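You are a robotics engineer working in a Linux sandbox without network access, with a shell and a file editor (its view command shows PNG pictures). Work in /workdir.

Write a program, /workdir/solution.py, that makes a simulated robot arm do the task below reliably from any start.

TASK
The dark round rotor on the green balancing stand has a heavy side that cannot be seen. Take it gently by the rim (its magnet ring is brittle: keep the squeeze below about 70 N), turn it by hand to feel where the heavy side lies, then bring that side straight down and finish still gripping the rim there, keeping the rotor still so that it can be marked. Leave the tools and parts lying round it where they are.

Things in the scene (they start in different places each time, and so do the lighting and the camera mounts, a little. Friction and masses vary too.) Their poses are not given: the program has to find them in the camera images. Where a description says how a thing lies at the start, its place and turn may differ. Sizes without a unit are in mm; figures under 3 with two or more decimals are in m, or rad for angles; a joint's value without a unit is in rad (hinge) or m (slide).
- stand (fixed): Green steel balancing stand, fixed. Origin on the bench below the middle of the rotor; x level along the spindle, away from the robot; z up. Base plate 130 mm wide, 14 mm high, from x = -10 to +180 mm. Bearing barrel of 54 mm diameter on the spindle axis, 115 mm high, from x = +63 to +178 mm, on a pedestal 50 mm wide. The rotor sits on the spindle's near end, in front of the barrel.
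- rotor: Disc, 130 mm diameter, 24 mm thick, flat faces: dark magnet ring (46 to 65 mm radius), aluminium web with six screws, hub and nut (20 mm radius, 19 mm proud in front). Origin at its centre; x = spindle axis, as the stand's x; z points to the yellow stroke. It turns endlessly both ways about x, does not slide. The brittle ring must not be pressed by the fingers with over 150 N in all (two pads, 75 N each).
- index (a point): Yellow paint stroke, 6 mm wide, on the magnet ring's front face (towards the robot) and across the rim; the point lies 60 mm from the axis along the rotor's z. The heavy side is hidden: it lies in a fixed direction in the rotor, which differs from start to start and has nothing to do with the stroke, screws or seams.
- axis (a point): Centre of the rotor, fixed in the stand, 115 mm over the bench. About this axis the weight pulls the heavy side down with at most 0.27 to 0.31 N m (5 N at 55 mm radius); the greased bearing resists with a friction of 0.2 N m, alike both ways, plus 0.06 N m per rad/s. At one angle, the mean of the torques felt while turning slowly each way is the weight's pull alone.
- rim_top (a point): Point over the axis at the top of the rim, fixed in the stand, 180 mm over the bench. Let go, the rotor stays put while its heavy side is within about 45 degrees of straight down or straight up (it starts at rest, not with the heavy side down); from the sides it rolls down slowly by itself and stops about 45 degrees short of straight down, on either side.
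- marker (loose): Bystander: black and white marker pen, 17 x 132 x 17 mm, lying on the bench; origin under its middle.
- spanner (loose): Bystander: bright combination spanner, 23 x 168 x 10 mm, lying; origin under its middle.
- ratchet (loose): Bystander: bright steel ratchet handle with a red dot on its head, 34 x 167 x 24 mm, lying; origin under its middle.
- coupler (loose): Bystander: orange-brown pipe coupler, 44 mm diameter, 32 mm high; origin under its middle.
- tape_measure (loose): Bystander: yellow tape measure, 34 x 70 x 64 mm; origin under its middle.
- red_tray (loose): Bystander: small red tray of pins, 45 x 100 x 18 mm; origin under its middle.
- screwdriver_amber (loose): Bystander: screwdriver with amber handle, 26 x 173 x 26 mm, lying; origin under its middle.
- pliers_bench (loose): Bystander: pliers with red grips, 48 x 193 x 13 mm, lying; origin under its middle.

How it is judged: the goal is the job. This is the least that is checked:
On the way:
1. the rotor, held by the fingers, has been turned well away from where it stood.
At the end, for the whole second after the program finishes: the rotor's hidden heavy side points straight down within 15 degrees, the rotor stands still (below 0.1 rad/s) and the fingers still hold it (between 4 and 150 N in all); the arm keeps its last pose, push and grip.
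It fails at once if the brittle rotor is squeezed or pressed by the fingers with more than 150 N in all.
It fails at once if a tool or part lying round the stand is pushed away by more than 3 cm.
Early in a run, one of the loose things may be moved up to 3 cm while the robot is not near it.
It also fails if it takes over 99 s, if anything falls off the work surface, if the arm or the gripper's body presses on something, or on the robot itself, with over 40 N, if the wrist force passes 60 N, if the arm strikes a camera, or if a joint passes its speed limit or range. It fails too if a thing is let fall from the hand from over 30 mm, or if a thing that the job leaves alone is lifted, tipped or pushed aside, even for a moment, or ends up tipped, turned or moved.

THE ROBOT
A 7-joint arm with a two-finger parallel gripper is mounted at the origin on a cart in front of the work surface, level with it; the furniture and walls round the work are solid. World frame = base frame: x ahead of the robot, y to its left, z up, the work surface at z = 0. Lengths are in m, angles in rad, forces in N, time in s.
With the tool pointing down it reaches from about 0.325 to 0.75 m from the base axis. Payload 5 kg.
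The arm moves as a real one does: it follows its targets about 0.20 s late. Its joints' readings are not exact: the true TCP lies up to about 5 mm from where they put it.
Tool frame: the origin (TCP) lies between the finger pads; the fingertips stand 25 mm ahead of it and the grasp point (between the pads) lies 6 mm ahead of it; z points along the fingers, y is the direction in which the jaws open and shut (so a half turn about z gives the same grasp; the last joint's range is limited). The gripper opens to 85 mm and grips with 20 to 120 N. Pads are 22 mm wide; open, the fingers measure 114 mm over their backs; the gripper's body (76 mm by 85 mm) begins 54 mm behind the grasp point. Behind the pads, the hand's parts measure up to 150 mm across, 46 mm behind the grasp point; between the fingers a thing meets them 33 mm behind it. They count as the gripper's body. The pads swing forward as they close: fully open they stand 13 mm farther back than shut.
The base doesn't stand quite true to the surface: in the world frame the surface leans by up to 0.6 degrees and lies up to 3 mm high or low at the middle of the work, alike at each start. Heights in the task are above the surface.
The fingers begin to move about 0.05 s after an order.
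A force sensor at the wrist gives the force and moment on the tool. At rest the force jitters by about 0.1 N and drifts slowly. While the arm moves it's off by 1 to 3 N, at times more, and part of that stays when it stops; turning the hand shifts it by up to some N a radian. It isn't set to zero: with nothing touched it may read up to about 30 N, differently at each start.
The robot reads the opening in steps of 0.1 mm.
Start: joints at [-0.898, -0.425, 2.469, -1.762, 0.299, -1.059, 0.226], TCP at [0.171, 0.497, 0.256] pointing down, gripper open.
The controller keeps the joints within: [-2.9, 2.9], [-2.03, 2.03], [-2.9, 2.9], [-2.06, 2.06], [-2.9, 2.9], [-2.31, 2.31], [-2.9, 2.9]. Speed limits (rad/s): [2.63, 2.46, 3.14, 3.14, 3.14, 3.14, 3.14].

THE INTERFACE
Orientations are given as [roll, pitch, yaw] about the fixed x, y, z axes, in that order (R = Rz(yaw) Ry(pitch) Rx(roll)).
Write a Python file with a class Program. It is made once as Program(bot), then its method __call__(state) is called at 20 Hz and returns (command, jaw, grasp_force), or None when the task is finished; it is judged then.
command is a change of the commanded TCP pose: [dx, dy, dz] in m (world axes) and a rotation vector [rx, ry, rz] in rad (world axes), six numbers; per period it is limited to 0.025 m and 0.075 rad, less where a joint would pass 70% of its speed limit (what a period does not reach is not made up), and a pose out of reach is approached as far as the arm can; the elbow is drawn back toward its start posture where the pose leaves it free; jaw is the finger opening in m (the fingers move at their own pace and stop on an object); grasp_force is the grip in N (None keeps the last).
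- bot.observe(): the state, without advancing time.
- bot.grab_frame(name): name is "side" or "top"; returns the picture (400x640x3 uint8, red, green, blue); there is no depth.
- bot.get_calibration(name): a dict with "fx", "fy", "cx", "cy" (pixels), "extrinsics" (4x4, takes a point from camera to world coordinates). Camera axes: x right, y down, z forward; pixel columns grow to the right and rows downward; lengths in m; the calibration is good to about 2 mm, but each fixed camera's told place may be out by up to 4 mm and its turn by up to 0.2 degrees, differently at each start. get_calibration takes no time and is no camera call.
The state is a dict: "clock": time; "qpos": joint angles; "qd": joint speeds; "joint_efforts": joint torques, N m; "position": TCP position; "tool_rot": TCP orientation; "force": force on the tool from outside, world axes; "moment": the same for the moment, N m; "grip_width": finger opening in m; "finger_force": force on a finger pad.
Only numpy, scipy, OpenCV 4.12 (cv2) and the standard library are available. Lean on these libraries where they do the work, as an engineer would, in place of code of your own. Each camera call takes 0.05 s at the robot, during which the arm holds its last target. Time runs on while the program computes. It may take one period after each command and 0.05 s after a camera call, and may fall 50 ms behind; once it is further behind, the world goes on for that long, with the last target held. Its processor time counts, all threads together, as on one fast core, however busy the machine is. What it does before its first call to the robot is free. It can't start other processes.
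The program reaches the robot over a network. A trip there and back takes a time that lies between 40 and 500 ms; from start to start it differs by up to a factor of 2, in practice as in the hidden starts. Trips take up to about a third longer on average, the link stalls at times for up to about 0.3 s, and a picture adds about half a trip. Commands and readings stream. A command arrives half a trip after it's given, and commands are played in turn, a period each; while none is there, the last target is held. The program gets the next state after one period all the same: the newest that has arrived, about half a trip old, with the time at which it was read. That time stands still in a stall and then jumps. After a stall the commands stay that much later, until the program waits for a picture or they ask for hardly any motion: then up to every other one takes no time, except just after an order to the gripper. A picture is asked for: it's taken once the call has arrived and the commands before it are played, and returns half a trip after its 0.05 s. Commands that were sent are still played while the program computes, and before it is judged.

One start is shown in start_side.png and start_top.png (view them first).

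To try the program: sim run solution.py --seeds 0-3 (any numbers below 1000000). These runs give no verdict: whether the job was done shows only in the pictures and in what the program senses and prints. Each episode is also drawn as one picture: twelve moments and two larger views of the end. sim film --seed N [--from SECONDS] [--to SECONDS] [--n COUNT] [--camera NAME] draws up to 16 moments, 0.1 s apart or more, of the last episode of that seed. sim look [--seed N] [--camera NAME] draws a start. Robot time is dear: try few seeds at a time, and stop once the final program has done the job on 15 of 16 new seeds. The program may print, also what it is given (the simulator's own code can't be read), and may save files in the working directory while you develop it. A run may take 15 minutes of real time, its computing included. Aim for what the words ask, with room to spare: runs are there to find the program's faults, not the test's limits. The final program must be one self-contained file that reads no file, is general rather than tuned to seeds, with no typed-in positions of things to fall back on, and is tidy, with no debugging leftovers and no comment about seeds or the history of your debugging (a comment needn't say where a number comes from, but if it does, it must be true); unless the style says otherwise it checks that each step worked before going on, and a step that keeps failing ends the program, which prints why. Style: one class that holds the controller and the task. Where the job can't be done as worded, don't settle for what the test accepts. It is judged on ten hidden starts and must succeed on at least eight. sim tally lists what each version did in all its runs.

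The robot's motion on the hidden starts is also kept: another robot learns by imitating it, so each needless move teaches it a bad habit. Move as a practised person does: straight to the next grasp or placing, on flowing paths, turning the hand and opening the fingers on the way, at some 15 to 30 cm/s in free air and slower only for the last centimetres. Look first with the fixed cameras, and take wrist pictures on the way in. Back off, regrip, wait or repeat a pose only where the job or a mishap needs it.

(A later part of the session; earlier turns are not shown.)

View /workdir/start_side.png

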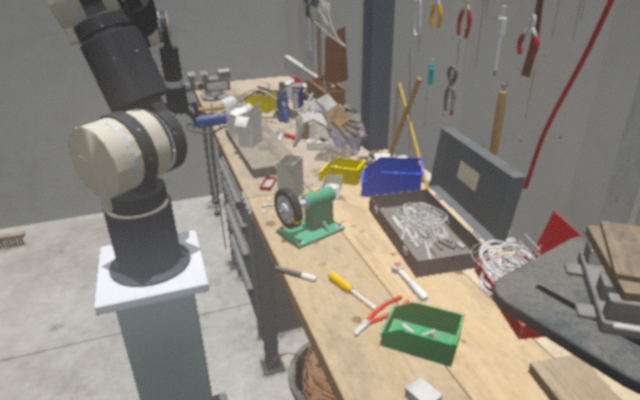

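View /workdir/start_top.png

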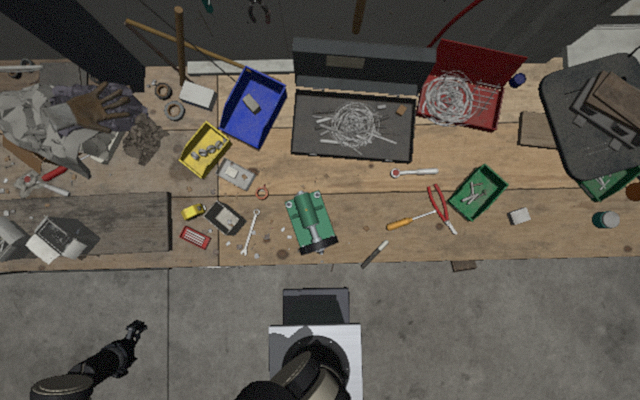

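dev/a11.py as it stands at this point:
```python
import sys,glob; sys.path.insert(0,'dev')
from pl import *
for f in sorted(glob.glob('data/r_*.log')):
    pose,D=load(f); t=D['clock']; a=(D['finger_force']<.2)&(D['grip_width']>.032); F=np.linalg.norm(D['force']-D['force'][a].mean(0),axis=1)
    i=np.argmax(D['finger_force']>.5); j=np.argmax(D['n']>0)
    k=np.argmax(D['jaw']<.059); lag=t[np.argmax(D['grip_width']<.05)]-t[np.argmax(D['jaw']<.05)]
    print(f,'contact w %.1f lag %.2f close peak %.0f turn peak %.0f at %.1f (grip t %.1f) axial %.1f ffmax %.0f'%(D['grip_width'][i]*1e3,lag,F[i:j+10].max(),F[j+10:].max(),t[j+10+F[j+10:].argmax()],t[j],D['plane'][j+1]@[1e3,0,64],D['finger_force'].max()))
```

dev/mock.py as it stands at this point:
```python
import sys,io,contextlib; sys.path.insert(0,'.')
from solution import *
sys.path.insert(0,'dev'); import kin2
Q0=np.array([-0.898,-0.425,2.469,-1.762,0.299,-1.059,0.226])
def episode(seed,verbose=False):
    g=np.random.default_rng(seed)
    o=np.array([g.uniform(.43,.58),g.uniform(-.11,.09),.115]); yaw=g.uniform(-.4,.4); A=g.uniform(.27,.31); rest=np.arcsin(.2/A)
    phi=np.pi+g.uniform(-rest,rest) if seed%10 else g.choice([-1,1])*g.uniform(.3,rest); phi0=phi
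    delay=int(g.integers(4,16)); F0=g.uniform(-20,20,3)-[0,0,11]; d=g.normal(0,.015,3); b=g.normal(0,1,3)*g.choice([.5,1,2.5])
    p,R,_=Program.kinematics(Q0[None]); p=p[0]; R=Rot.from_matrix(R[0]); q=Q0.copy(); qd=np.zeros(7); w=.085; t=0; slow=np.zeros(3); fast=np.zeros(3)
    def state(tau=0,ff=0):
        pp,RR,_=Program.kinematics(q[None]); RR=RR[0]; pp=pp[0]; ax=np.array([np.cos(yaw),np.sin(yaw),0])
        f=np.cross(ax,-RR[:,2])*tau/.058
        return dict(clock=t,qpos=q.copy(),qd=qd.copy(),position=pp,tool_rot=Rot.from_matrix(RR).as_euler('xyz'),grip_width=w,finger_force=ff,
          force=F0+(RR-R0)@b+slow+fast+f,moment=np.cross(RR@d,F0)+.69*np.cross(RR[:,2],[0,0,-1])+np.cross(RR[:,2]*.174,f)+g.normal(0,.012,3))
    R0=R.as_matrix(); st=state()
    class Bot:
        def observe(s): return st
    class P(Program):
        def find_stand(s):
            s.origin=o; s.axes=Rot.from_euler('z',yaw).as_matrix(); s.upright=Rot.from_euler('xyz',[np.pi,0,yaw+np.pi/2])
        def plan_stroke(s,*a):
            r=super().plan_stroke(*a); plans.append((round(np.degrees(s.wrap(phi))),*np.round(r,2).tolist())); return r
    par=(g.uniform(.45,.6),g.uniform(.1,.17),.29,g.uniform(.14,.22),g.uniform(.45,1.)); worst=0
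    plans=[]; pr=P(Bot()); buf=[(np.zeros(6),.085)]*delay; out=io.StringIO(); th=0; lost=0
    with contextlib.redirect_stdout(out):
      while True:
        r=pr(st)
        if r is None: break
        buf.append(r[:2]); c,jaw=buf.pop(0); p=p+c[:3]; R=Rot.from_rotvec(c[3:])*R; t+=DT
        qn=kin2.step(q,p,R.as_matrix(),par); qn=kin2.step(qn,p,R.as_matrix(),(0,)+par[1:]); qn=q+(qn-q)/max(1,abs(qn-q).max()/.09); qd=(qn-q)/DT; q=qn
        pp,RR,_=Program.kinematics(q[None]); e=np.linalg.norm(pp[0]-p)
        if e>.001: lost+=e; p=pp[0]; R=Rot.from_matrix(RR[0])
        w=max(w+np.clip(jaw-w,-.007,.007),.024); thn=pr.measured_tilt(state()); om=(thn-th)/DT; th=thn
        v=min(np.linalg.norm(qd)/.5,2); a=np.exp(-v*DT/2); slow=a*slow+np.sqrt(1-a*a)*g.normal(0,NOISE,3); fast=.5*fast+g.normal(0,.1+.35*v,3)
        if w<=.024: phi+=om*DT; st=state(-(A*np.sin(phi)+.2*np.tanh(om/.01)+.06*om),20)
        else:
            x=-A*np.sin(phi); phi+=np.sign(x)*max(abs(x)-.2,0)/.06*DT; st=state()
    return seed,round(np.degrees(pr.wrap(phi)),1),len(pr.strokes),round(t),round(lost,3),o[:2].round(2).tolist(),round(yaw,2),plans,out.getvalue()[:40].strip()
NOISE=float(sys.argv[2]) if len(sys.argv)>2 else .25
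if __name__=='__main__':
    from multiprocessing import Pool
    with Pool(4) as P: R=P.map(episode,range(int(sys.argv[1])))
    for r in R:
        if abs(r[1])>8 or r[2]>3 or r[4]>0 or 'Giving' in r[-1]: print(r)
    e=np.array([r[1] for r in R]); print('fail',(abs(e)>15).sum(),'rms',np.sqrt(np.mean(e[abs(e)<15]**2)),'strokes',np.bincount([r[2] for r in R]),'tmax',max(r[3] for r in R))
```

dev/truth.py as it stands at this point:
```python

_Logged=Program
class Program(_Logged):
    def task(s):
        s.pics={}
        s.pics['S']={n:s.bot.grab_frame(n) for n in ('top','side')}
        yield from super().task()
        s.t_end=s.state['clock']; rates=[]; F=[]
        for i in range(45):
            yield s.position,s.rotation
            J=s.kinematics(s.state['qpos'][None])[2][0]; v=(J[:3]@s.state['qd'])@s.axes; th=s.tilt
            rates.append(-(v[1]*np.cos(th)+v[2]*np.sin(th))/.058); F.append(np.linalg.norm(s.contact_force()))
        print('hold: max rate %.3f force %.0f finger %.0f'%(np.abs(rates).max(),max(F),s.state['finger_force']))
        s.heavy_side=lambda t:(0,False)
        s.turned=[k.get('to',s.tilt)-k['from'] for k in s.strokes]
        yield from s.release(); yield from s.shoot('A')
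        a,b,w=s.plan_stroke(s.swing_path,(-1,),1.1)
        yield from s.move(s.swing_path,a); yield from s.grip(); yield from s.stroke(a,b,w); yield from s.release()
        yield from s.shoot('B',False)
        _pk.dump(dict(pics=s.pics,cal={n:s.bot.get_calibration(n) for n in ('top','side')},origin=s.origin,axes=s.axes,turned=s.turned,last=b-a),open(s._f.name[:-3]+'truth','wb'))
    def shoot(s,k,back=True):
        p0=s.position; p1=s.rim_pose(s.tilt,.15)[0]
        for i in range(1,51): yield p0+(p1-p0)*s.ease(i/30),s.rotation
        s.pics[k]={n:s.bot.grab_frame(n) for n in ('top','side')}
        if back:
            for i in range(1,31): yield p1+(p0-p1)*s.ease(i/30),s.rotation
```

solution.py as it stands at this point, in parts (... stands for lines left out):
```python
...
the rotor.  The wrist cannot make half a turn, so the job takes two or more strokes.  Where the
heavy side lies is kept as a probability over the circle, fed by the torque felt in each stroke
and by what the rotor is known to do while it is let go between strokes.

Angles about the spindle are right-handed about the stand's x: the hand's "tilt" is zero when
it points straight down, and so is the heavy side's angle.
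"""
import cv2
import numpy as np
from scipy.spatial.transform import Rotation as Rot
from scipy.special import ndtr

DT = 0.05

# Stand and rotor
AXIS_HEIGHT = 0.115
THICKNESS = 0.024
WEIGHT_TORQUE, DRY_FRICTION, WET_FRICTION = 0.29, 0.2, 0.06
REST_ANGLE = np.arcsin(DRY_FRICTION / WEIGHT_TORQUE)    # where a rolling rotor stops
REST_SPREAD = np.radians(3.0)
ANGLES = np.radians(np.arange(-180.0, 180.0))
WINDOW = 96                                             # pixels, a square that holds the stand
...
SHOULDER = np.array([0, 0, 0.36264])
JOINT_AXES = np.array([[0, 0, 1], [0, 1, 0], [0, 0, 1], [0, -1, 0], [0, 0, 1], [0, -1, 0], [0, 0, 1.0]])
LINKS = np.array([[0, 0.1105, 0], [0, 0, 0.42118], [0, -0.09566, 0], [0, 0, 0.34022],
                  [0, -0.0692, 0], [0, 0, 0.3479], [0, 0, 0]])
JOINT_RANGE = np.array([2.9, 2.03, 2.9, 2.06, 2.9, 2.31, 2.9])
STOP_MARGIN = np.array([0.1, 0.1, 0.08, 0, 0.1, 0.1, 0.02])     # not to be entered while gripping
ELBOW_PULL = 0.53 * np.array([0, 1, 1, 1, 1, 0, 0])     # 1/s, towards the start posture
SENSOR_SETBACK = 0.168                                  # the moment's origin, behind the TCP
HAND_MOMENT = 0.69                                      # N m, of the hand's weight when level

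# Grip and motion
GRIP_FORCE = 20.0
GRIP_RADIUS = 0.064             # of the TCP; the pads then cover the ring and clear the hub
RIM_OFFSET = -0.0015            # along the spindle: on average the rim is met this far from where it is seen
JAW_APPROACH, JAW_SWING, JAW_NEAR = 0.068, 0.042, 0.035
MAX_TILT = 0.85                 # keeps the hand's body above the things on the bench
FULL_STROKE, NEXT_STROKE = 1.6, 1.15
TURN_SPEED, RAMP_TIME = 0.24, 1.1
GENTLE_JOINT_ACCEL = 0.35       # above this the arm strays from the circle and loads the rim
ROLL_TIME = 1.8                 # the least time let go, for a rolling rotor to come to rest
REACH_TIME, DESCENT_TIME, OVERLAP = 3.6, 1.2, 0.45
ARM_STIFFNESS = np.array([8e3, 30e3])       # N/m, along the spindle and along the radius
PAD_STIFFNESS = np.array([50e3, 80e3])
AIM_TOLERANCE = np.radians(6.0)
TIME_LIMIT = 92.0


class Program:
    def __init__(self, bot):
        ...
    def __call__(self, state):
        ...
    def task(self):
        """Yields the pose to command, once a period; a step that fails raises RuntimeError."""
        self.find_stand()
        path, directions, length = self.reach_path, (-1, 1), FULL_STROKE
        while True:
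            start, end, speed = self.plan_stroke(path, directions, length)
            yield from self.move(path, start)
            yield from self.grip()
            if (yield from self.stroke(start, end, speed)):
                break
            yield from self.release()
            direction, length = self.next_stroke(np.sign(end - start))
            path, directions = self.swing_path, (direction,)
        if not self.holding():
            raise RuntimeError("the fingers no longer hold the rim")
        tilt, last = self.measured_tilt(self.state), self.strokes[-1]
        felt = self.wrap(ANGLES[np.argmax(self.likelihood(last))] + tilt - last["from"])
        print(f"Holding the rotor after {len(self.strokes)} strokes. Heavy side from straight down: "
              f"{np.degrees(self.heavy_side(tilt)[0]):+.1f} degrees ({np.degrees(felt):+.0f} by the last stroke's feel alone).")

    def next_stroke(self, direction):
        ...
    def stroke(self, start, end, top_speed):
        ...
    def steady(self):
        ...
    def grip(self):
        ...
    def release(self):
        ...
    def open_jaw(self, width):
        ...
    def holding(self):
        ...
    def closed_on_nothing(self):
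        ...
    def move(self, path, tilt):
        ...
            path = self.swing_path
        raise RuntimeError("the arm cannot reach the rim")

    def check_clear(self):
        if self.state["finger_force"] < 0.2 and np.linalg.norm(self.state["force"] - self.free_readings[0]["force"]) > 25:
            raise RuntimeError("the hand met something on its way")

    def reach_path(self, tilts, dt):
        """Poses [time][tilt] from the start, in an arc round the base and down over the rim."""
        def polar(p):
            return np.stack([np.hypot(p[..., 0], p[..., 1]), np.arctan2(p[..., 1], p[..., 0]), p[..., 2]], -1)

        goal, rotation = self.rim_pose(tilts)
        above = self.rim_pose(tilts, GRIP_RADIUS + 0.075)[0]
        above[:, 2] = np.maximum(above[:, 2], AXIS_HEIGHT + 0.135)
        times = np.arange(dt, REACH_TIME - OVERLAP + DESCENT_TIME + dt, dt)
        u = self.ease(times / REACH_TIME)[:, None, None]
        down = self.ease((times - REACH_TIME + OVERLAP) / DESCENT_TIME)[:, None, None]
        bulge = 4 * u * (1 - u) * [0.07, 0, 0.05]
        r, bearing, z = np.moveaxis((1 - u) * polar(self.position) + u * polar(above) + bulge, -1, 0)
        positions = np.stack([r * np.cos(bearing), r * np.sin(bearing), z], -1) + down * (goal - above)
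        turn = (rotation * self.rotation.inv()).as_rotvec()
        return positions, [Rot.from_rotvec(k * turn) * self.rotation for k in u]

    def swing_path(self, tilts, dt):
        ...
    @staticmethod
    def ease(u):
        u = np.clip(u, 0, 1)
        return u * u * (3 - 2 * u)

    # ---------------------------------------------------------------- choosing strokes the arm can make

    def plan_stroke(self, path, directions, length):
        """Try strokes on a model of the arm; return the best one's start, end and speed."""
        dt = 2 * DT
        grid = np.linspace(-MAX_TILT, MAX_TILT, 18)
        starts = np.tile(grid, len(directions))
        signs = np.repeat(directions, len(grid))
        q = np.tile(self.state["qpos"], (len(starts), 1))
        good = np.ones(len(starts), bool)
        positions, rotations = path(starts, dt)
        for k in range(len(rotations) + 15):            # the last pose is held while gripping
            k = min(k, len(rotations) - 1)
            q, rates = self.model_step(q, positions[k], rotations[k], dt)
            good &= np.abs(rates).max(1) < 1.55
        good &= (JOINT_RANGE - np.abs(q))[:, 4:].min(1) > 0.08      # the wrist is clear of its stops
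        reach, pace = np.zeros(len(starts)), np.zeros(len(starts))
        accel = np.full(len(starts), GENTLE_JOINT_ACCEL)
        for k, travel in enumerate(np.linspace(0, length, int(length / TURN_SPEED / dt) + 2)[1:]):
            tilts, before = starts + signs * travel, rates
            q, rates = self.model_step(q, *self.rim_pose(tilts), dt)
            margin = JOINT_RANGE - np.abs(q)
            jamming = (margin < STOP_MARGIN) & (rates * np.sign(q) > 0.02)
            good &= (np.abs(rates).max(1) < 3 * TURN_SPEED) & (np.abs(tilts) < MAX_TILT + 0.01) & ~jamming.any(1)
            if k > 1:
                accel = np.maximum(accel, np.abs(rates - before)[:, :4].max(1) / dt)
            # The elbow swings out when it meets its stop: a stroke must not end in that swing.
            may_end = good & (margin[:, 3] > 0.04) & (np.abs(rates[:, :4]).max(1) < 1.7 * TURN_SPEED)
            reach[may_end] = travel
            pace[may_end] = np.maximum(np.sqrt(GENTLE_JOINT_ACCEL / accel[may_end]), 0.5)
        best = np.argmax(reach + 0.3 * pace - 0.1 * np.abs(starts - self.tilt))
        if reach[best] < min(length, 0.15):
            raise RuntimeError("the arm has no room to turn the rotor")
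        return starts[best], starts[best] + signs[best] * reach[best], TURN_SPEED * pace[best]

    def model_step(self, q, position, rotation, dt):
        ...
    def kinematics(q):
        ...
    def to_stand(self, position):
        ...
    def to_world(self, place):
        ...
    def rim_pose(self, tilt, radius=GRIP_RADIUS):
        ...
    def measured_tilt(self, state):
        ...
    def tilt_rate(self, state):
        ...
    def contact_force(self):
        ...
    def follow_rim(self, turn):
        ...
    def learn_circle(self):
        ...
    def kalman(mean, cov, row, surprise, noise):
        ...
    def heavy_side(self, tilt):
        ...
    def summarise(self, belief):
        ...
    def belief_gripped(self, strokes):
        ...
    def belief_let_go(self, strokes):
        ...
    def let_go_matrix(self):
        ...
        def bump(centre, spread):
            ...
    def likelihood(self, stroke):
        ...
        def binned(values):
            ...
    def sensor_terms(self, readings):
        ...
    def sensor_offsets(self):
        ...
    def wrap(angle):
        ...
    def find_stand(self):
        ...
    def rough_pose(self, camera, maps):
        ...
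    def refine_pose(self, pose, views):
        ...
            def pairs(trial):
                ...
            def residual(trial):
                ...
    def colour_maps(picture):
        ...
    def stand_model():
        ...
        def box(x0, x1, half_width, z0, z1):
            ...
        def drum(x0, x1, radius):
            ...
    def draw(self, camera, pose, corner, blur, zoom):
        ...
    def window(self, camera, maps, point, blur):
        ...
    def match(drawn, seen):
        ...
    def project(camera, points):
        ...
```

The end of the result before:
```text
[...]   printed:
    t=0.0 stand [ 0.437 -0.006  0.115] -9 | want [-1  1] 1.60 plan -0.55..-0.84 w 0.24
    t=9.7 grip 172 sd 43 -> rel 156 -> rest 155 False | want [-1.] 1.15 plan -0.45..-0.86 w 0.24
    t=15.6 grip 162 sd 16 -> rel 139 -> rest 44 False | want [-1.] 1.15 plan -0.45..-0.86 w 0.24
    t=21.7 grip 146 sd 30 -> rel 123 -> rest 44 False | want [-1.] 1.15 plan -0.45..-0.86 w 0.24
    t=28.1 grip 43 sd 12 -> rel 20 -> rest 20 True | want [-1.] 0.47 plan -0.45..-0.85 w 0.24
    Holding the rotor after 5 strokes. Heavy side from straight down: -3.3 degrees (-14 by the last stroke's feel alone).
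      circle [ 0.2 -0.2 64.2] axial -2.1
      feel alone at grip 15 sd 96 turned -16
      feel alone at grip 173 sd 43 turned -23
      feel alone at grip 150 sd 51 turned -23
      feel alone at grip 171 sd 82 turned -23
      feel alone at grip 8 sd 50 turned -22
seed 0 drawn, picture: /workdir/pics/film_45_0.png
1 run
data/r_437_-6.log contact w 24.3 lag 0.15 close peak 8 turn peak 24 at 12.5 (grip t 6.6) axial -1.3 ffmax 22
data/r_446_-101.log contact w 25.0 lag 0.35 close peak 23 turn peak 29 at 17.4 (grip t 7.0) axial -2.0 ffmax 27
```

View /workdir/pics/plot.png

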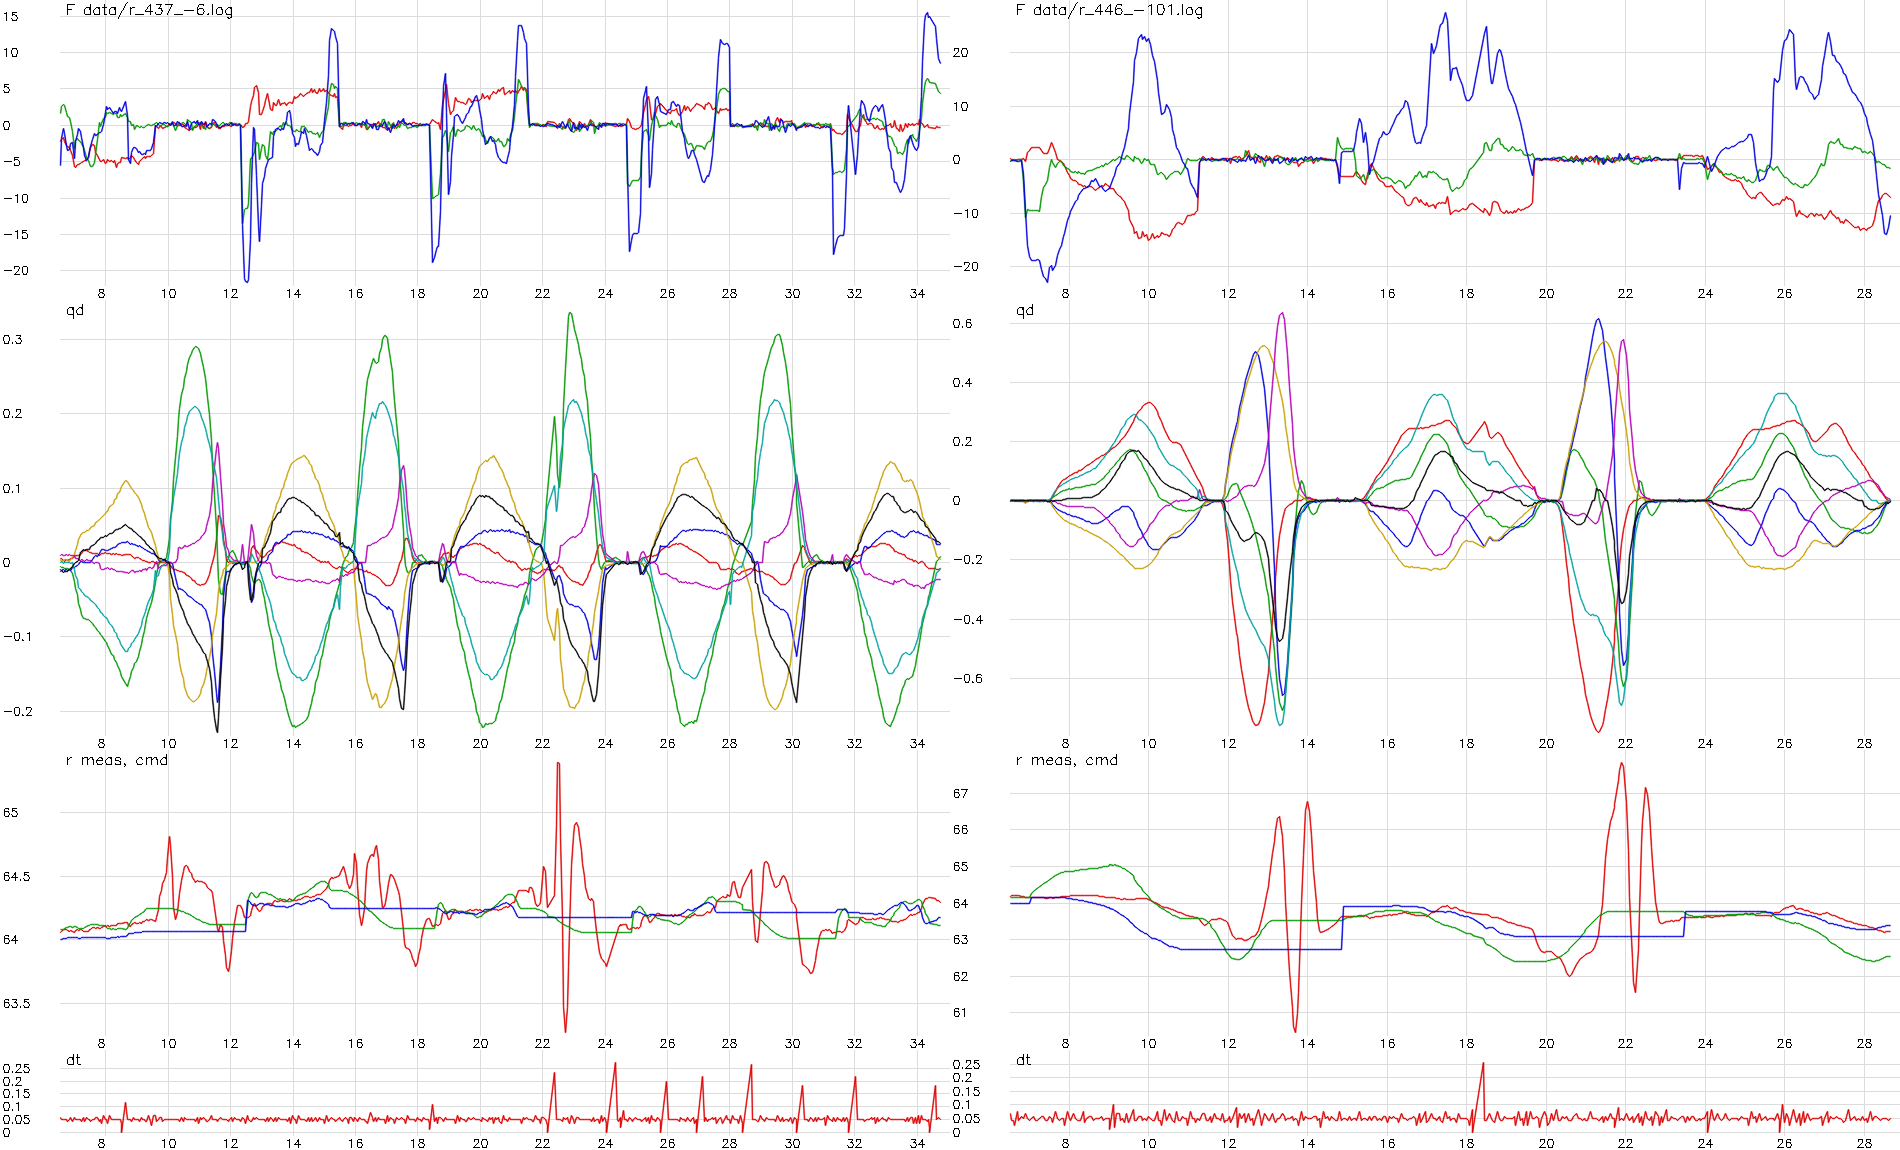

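```bash
cd /workdir; cat > dev/p3.py <<'E'
import sys,itertools; 
import numpy as np
from multiprocessing import Pool
src=open('solution.py').read()
V={'base':[],
'ratio4':[("< 3 * TURN_SPEED","< 4 * TURN_SPEED")],
'ratio5':[("< 3 * TURN_SPEED","< 5 * TURN_SPEED")],
'nojam':[(" & ~jamming.any(1)","")],
'nowrist':[(".min(1) > 0.08",".min(1) > -1")],
'appr1.7':[("< 1.55","< 1.7")],
'bulge.12':[("[0.07, 0, 0.05]","[0.12, 0, 0.05]")],
'lift.12':[("[0.07, 0, 0.05]","[0.07, 0, 0.12]")],
'b0l.12':[("[0.07, 0, 0.05]","[0.0, 0, 0.12]")],
'b0':[("[0.07, 0, 0.05]","[0.0, 0, 0.03]")],
'high':[("AXIS_HEIGHT + 0.135","AXIS_HEIGHT + 0.19")],
'tilt1':[("MAX_TILT = 0.85","MAX_TILT = 0.95")],
}
Q0=np.array([-0.898,-0.425,2.469,-1.762,0.299,-1.059,0.226])
M={}
for k,reps in V.items():
    s=src
    for a,b in reps: assert a in s,a; s=s.replace(a,b)
    M[k]={}; exec(s,M[k])
def f(A):
    out=[]
    for k,m in M.items():
        P=m['Program']; Rot=m['Rot']; p,R,_=P.kinematics(Q0[None])
        class B:
            def observe(s): return dict(qpos=Q0,position=p[0],tool_rot=Rot.from_matrix(R[0]).as_euler('xyz'))
        s=P(B()); s.origin=np.array([A[0],A[1],.115]); s.axes=Rot.from_euler('z',A[2]).as_matrix(); s.upright=Rot.from_euler('xyz',[np.pi,0,A[2]+np.pi/2])
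        try: a,b,w=s.plan_stroke(s.reach_path,(-1,1),1.6); out.append(abs(a-b))
        except RuntimeError: out.append(0)
    return out
G=[(.437,-.006,-.157)]+list(itertools.product((.432,.445,.46),(-.1,-.03,.03,.085),(-.36,-.18,0,.18,.36)))
np.set_printoptions(precision=2,suppress=True,linewidth=200)
with Pool(4) as P: R=np.array(P.map(f,G))
print(list(V))
for a,r in zip(G,R):
    if r[0]<.8: print('%.3f %5.2f %5.2f'%a,r)
print(R.mean(0),(R<.5).sum(0),(R<.8).sum(0),sep='\n')
E
OMP_NUM_THREADS=1 python3 dev/p3.py
```

```text
['base', 'ratio4', 'ratio5', 'nojam', 'nowrist', 'appr1.7', 'bulge.12', 'lift.12', 'b0l.12', 'b0', 'high', 'tilt1']
0.437 -0.01 -0.16 [0.29 1.6  1.6  0.29 0.29 1.6  1.6  0.29 0.29 0.29 1.1  0.45]
0.432 -0.10  0.18 [0.45 0.45 0.45 0.45 0.45 0.45 0.45 0.45 0.6  0.45 0.45 0.64]
0.432 -0.10  0.36 [0.45 0.45 0.45 0.45 0.45 0.45 0.45 0.45 0.21 0.45 0.45 0.33]
0.432 -0.03 -0.36 [0.5  0.5  0.5  0.5  0.5  1.6  0.5  0.5  0.5  0.5  0.5  0.55]
0.432 -0.03  0.18 [0.62 0.62 0.62 0.62 0.62 0.62 0.62 0.62 0.29 0.24 0.6  0.57]
0.432 -0.03  0.36 [0.67 0.67 0.67 0.67 0.67 0.67 0.67 0.67 0.5  0.31 0.64 0.6 ]
0.432  0.03 -0.36 [0.6  0.6  0.6  0.6  0.6  0.6  0.6  0.6  0.6  0.6  0.6  0.67]
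0.432  0.03 -0.18 [0.41 0.41 0.41 0.41 0.41 0.41 0.41 0.41 0.41 0.41 0.41 0.55]
0.432  0.03  0.36 [0.67 0.67 0.67 0.67 0.67 0.67 0.67 0.67 0.36 0.33 0.67 0.98]
0.432  0.09 -0.36 [0.69 0.69 0.69 0.69 0.69 0.69 0.69 0.69 0.69 0.69 0.69 0.79]
0.432  0.09 -0.18 [0.6  0.6  0.6  0.6  0.6  0.6  1.5  0.6  0.6  0.6  1.41 0.67]
0.432  0.09  0.00 [0.41 0.41 0.41 0.41 0.41 0.41 1.19 0.41 0.41 1.   1.1  1.34]
0.432  0.09  0.18 [0.45 0.45 1.6  0.6  0.45 0.45 0.45 0.45 0.19 1.   0.45 1.6 ]
0.432  0.09  0.36 [0.53 0.53 0.53 0.69 0.53 0.53 0.53 0.55 0.19 0.62 0.55 1.6 ]
0.445 -0.10  0.18 [0.53 0.53 0.53 0.53 0.53 0.53 0.53 0.53 0.53 0.53 0.5  0.79]
0.445 -0.10  0.36 [0.53 0.53 0.53 0.53 0.53 0.53 0.53 0.53 0.29 0.53 0.5  0.43]
0.445 -0.03 -0.36 [0.6  0.6  0.6  0.6  0.6  0.6  1.6  0.6  0.6  0.6  1.19 0.67]
0.445 -0.03  0.36 [0.76 0.76 0.76 0.76 0.76 0.76 0.79 0.76 0.48 0.53 0.74 0.67]
0.445  0.03 -0.36 [0.6  0.6  0.6  0.6  0.6  0.6  0.6  0.6  0.69 0.6  1.41 0.79]
0.445  0.03 -0.18 [0.5  0.5  0.5  0.5  0.5  1.6  1.6  0.5  0.5  1.   0.5  0.67]
0.445  0.03  0.36 [0.74 0.74 0.74 0.74 0.74 0.74 0.53 0.74 1.1  0.33 0.74 1.22]
0.445  0.09 -0.36 [0.69 0.69 0.69 0.69 0.69 0.69 0.69 0.69 0.69 0.69 0.69 0.79]
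0.445  0.09 -0.18 [0.69 0.69 0.69 0.69 0.69 0.69 1.41 0.69 0.69 0.69 1.29 0.79]
0.445  0.09  0.36 [0.69 1.6  1.6  0.69 0.69 0.69 0.69 0.69 1.6  0.29 0.69 0.84]
0.460 -0.10  0.18 [0.62 0.62 0.62 0.62 0.62 0.62 0.62 0.62 0.57 0.62 0.6  0.53]
0.460 -0.10  0.36 [0.6  0.6  0.6  0.6  0.6  0.6  0.36 0.6  0.57 0.57 0.57 0.5 ]
0.460 -0.03  0.36 [0.62 0.62 0.62 0.62 0.62 0.93 0.62 0.93 0.55 0.62 0.93 0.74]
0.460  0.03 -0.36 [0.79 0.79 0.79 0.79 0.79 0.79 0.69 0.79 0.79 0.79 1.19 0.88]
0.460  0.09 -0.36 [0.79 0.79 0.79 0.79 0.79 0.79 0.79 0.79 0.79 0.79 0.79 0.88]
0.460  0.09 -0.18 [0.79 0.79 0.79 0.79 0.79 0.79 1.19 0.79 0.79 0.79 1.6  0.88]
[1.09 1.12 1.14 1.09 1.09 1.15 1.17 1.01 0.61 0.7  1.17 1.18]
[ 6  5  4  5  6  5  5  8 25 21  4  3]
[30 28 27 30 30 26 24 33 48 40 21 21]
```

```bash
cd /workdir; python3 - <<'E'
s=open('dev/p3.py').read()
a=s.index("V={"); b=s.index("Q0=")
s=s[:a]+'''V={'base':[]}
for h,bu,T in [(.19,.07,3.6),(.19,.07,4.4),(.19,.11,4.4),(.22,.07,4.4),(.22,.11,4.4),(.25,.07,4.4),(.25,.11,4.4),(.135,.11,4.6),(.16,.11,4.4),(.16,.09,4.)]:
    V[h,bu,T]=[("AXIS_HEIGHT + 0.135","AXIS_HEIGHT + %g"%h),("[0.07, 0, 0.05]","[%g, 0, 0.05]"%bu),("= 3.6, 1.2,","= %g, %g,"%(T,1.2+(h-.135)*5))]
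'''+s[b:]
s+="B=np.maximum(R,R[:,:1]); print(B.mean(0),(B<.5).sum(0),(B<.8).sum(0),sep='\\n')\n"
open('dev/p3.py','w').write(s)
E
OMP_NUM_THREADS=1 python3 dev/p3.py
```

```text
['base', (0.19, 0.07, 3.6), (0.19, 0.07, 4.4), (0.19, 0.11, 4.4), (0.22, 0.07, 4.4), (0.22, 0.11, 4.4), (0.25, 0.07, 4.4), (0.25, 0.11, 4.4), (0.135, 0.11, 4.6), (0.16, 0.11, 4.4), (0.16, 0.09, 4.0)]
0.437 -0.01 -0.16 [0.29 1.1  1.6  1.6  1.6  1.6  1.6  1.6  1.6  1.6  1.6 ]
0.432 -0.10  0.18 [0.45 0.45 0.45 0.45 0.43 0.43 0.43 0.43 0.45 0.45 0.45]
0.432 -0.10  0.36 [0.45 0.45 0.45 0.45 0.45 0.45 0.45 0.45 0.48 0.45 0.45]
0.432 -0.03 -0.36 [0.5  0.5  1.6  1.29 1.29 1.19 0.5  0.5  0.5  1.29 0.5 ]
0.432 -0.03  0.18 [0.62 0.6  0.6  0.6  0.6  0.6  0.6  0.6  0.62 0.62 0.62]
0.432 -0.03  0.36 [0.67 0.67 0.67 0.67 0.69 0.69 0.69 0.72 0.69 0.69 0.67]
0.432  0.03 -0.36 [0.6 0.6 1.5 1.5 1.5 1.5 1.5 1.5 0.6 1.5 0.6]
0.432  0.03 -0.18 [0.41 1.6  1.29 1.29 0.41 1.1  1.   0.41 0.41 1.29 1.19]
0.432  0.03  0.36 [0.67 0.67 0.67 0.67 0.67 0.67 0.67 0.67 0.67 0.67 0.67]
0.432  0.09 -0.36 [0.69 0.69 1.1  0.6  1.1  1.1  1.19 1.19 0.69 0.69 0.69]
0.432  0.09 -0.18 [0.6  1.41 1.6  1.41 1.41 1.29 0.6  1.19 1.5  1.41 1.41]
0.432  0.09  0.00 [0.41 0.41 1.   1.19 0.41 1.   0.41 0.41 1.19 1.19 0.41]
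0.432  0.09  0.18 [0.45 1.   1.   0.91 0.79 0.91 0.45 1.   0.45 1.   0.45]
0.432  0.09  0.36 [0.53 0.55 0.81 0.62 0.55 0.55 0.55 0.55 0.55 0.55 0.55]
0.445 -0.10  0.18 [0.53 0.53 0.53 0.53 0.5  0.5  0.5  0.5  0.53 0.53 0.53]
0.445 -0.10  0.36 [0.53 0.53 0.53 0.53 0.53 0.53 0.53 0.53 0.53 0.53 0.53]
0.445 -0.03 -0.36 [0.6 1.6 1.6 1.6 0.6 1.6 0.6 1.6 0.6 1.6 1.6]
0.445 -0.03  0.36 [0.76 0.79 0.79 0.81 0.81 0.81 0.48 0.48 0.79 0.79 0.79]
0.445  0.03 -0.36 [0.6  1.41 1.1  1.5  1.5  1.5  1.5  1.5  0.6  0.6  1.41]
0.445  0.03 -0.18 [0.5  1.19 1.19 1.1  1.1  1.1  0.5  1.19 1.6  1.19 0.5 ]
0.445  0.03  0.36 [0.74 0.74 0.74 0.74 0.74 0.74 0.74 0.74 0.76 0.74 0.74]
0.445  0.09 -0.36 [0.69 0.69 1.19 0.91 1.19 1.19 0.69 0.69 0.69 0.69 0.69]
0.445  0.09 -0.18 [0.69 1.6  1.6  1.29 1.1  1.1  0.69 1.29 1.41 1.41 1.29]
0.445  0.09  0.36 [0.69 0.69 0.69 0.81 0.69 0.69 0.69 0.69 0.69 0.69 0.69]
0.460 -0.10  0.18 [0.62 0.6  0.6  0.6  0.6  0.6  0.6  0.6  0.62 0.62 0.62]
0.460 -0.10  0.36 [0.6  0.6  0.6  0.6  0.6  0.6  0.62 0.62 0.6  0.6  0.6 ]
0.460 -0.03  0.36 [0.62 0.96 0.98 0.6  0.6  0.6  0.62 0.62 0.96 0.96 0.96]
0.460  0.03 -0.36 [0.79 1.19 1.6  1.41 1.41 1.41 0.69 1.29 0.69 1.29 1.41]
0.460  0.09 -0.36 [0.79 1.   1.29 1.19 1.29 1.29 1.29 0.79 0.79 0.79 0.79]
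0.460  0.09 -0.18 [0.79 1.6  1.6  1.19 1.6  1.19 1.1  0.79 0.79 1.19 1.19]
[1.09 1.21 1.29 1.25 1.21 1.25 1.14 1.19 1.17 1.24 1.19]
[6 3 2 2 4 2 5 5 4 2 4]
[30 18 12 13 17 13 24 20 24 17 21]
[1.09 1.23 1.3  1.27 1.23 1.26 1.17 1.21 1.17 1.25 1.2 ]
[6 3 2 2 4 2 4 4 4 2 4]
[30 18 12 13 17 13 23 20 24 17 21]
```

```bash
cd /workdir; python3 - <<'E'
s=open('solution.py').read()
def rep(a,b):
    global s
    assert s.count(a)==1,a
    s=s.replace(a,b)
rep("import cv2\n","from functools import partial\n\nimport cv2\n")
rep("REACH_TIME, DESCENT_TIME, OVERLAP = 3.6, 1.2, 0.45\n","""# Ways in: height over the axis, time for the arc, time for the descent.  The higher one gives
# the elbow room to come round when the stand is near the robot.
REACHES = ((0.135, 3.6, 1.2), (0.19, 4.4, 1.475))
OVERLAP = 0.45                  # the descent begins this long before the arc ends
""")
rep('''        path, directions, length = self.reach_path, (-1, 1), FULL_STROKE
        while True:
            start, end, speed = self.plan_stroke(path, directions, length)
''','''        paths, directions, length = [partial(self.reach_path, *way) for way in REACHES], (-1, 1), FULL_STROKE
        while True:
            path, start, end, speed = self.plan_stroke(paths, directions, length)
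''')
rep("path, directions = self.swing_path, (direction,)","paths, directions = [self.swing_path], (direction,)")
rep("def reach_path(self, tilts, dt):","def reach_path(self, height, arc_time, descent_time, tilts, dt):")
rep("AXIS_HEIGHT + 0.135","AXIS_HEIGHT + height")
s=s.replace("REACH_TIME","arc_time").replace("DESCENT_TIME","descent_time")
rep('''    def plan_stroke(self, path, directions, length):
        """Try strokes on a model of the arm; return the best one's start, end and speed."""
''','''    def plan_stroke(self, paths, directions, length):
        """The path to the rim, start, end and speed of a stroke; later paths only if needed."""
        plan, longest = None, min(length, 0.15) - 0.01
        for path in paths:
            start, end, speed = self.best_stroke(path, directions, length)
            if abs(end - start) > longest + (0.15 if plan else 0):
                plan, longest = (path, start, end, speed), abs(end - start)
            if longest > 0.7 * length:
                break
        if plan is None:
            raise RuntimeError("the arm has no room to turn the rotor")
        return plan

    def best_stroke(self, path, directions, length):
        """Try strokes on a model of the arm; return the best one's start, end and speed."""
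''')
rep('''        if reach[best] < min(length, 0.15):
            raise RuntimeError("the arm has no room to turn the rotor")
''','')
open('solution.py','w').write(s)
s=open('dev/logger.py').read(); rep("l,*r)","l,*r[1:])"); open('dev/logger.py','w').write(s)
s=open('dev/mock.py').read(); rep("np.round(r,2)","np.round(r[1:],2)"); open('dev/mock.py','w').write(s)
s=open('dev/truth.py').read(); rep("a,b,w=s.plan_stroke(s.swing_path","_,a,b,w=s.plan_stroke([s.swing_path]"); open('dev/truth.py','w').write(s)
E
OMP_NUM_THREADS=1 python3 dev/mock.py 300 0.25 | cut -c1-260; mv data/r_* old/; cat solution.py dev/logger.py > dev/logged.py; sim run dev/logged.py --seeds 0-0; python3 dev/a11.py
```

```text
(53, np.float64(147.9), 0, 15, np.float64(0.04), [0.43, 0.03], -0.14, [(148, 0.35, -0.84, 0.13)], 'Giving up: the arm cannot reach the rim.')
(103, np.float64(-2.0), 2, 24, np.float64(0.001), [0.48, -0.07], -0.25, [(-151, 0.75, -0.85, 0.2), (107, 0.05, -0.83, 0.24)], 'Holding the rotor after 2 strokes. Heavy')
(126, np.float64(149.6), 0, 15, np.float64(0.14), [0.43, 0.08], -0.35, [(150, 0.45, -0.84, 0.12)], 'Giving up: the arm cannot reach the rim.')
(130, np.float64(-1.6), 2, 25, np.float64(0.001), [0.5, -0.09], -0.16, [(30, 0.65, -0.85, 0.19), (-52, -0.85, 0.03, 0.24)], 'Holding the rotor after 2 strokes. Heavy')
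(144, np.float64(-3.2), 4, 42, 0, [0.55, -0.1], -0.16, [(161, 0.55, -0.86, 0.22), (71, 0.05, -0.83, 0.24), (-4, 0.35, -0.8, 0.24), (-62, -0.75, 0.13, 0.24)], 'Holding the rotor after 4 strokes. Heavy')
(156, np.float64(3.0), 2, 27, np.float64(0.002), [0.45, -0.11], -0.32, [(157, 0.65, -0.85, 0.22), (63, 0.05, -0.83, 0.24)], 'Holding the rotor after 2 strokes. Heavy')
(195, np.float64(1.9), 4, 30, 0, [0.44, -0.09], 0.23, [(-170, 0.55, 0.1, 0.24), (164, 0.65, 0.05, 0.22), (126, 0.65, 0.05, 0.22), (11, 0.45, 0.17, 0.24)], 'Holding the rotor after 4 strokes. Heavy')
(239, np.float64(4.7), 4, 34, 0, [0.43, -0.06], 0.17, [(-145, 0.65, 0.12, 0.24), (-175, 0.75, 0.06, 0.24), (145, 0.75, 0.06, 0.24), (93, 0.75, 0.06, 0.24)], 'Holding the rotor after 4 strokes. Heavy')
(242, np.float64(-161.1), 0, 15, np.float64(0.045), [0.44, 0.06], -0.07, [(-161, 0.15, -0.85, 0.16)], 'Giving up: the arm cannot reach the rim.')
(279, np.float64(151.2), 0, 15, np.float64(0.097), [0.44, 0.06], -0.32, [(151, 0.45, -0.84, 0.13)], 'Giving up: the arm cannot reach the rim.')
(289, np.float64(3.1), 4, 44, 0, [0.56, -0.09], -0.16, [(-144, 0.55, -0.86, 0.22), (136, 0.35, -0.8, 0.24), (62, -0.85, 0.18, 0.24), (95, 0.15, -0.73, 0.24)], 'Holding the rotor after 4 strokes. Heavy')
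fail 4 rms 2.275768358515783 strokes [  4   0 263  29   4] tmax 44
seed 0: ran (26.03 s, 0.13 s of it while the program computed)
  peaks (forces smoothed over 0.04 s; joint_speed as a share of its limit): {'wrist_N': 28.86, 'joint_speed': 0.41}
  printed:
    t=0.0 stand [ 0.437 -0.006  0.115] -9 | want [-1  1] 1.60 plan 0.85..-0.75 w 0.24
    t=16.5 grip -180 sd 13 -> rel 89 -> rest 44 True | want [-1.] 0.88 plan 0.05..-0.83 w 0.24
    Holding the rotor after 2 strokes. Heavy side from straight down: -0.1 degrees (-6 by the last stroke's feel alone).
      circle [-0.6 -0.7 64. ] axial -2.6
      feel alone at grip 179 sd 13 turned -91
      feel alone at grip 37 sd 13 turned -43
seed 0 drawn, picture: /workdir/pics/film_46_0.png
1 run
data/r_437_-6.log contact w 24.7 lag 0.15 close peak 20 turn peak 30 at 10.3 (grip t 7.9) axial -1.8 ffmax 26
```

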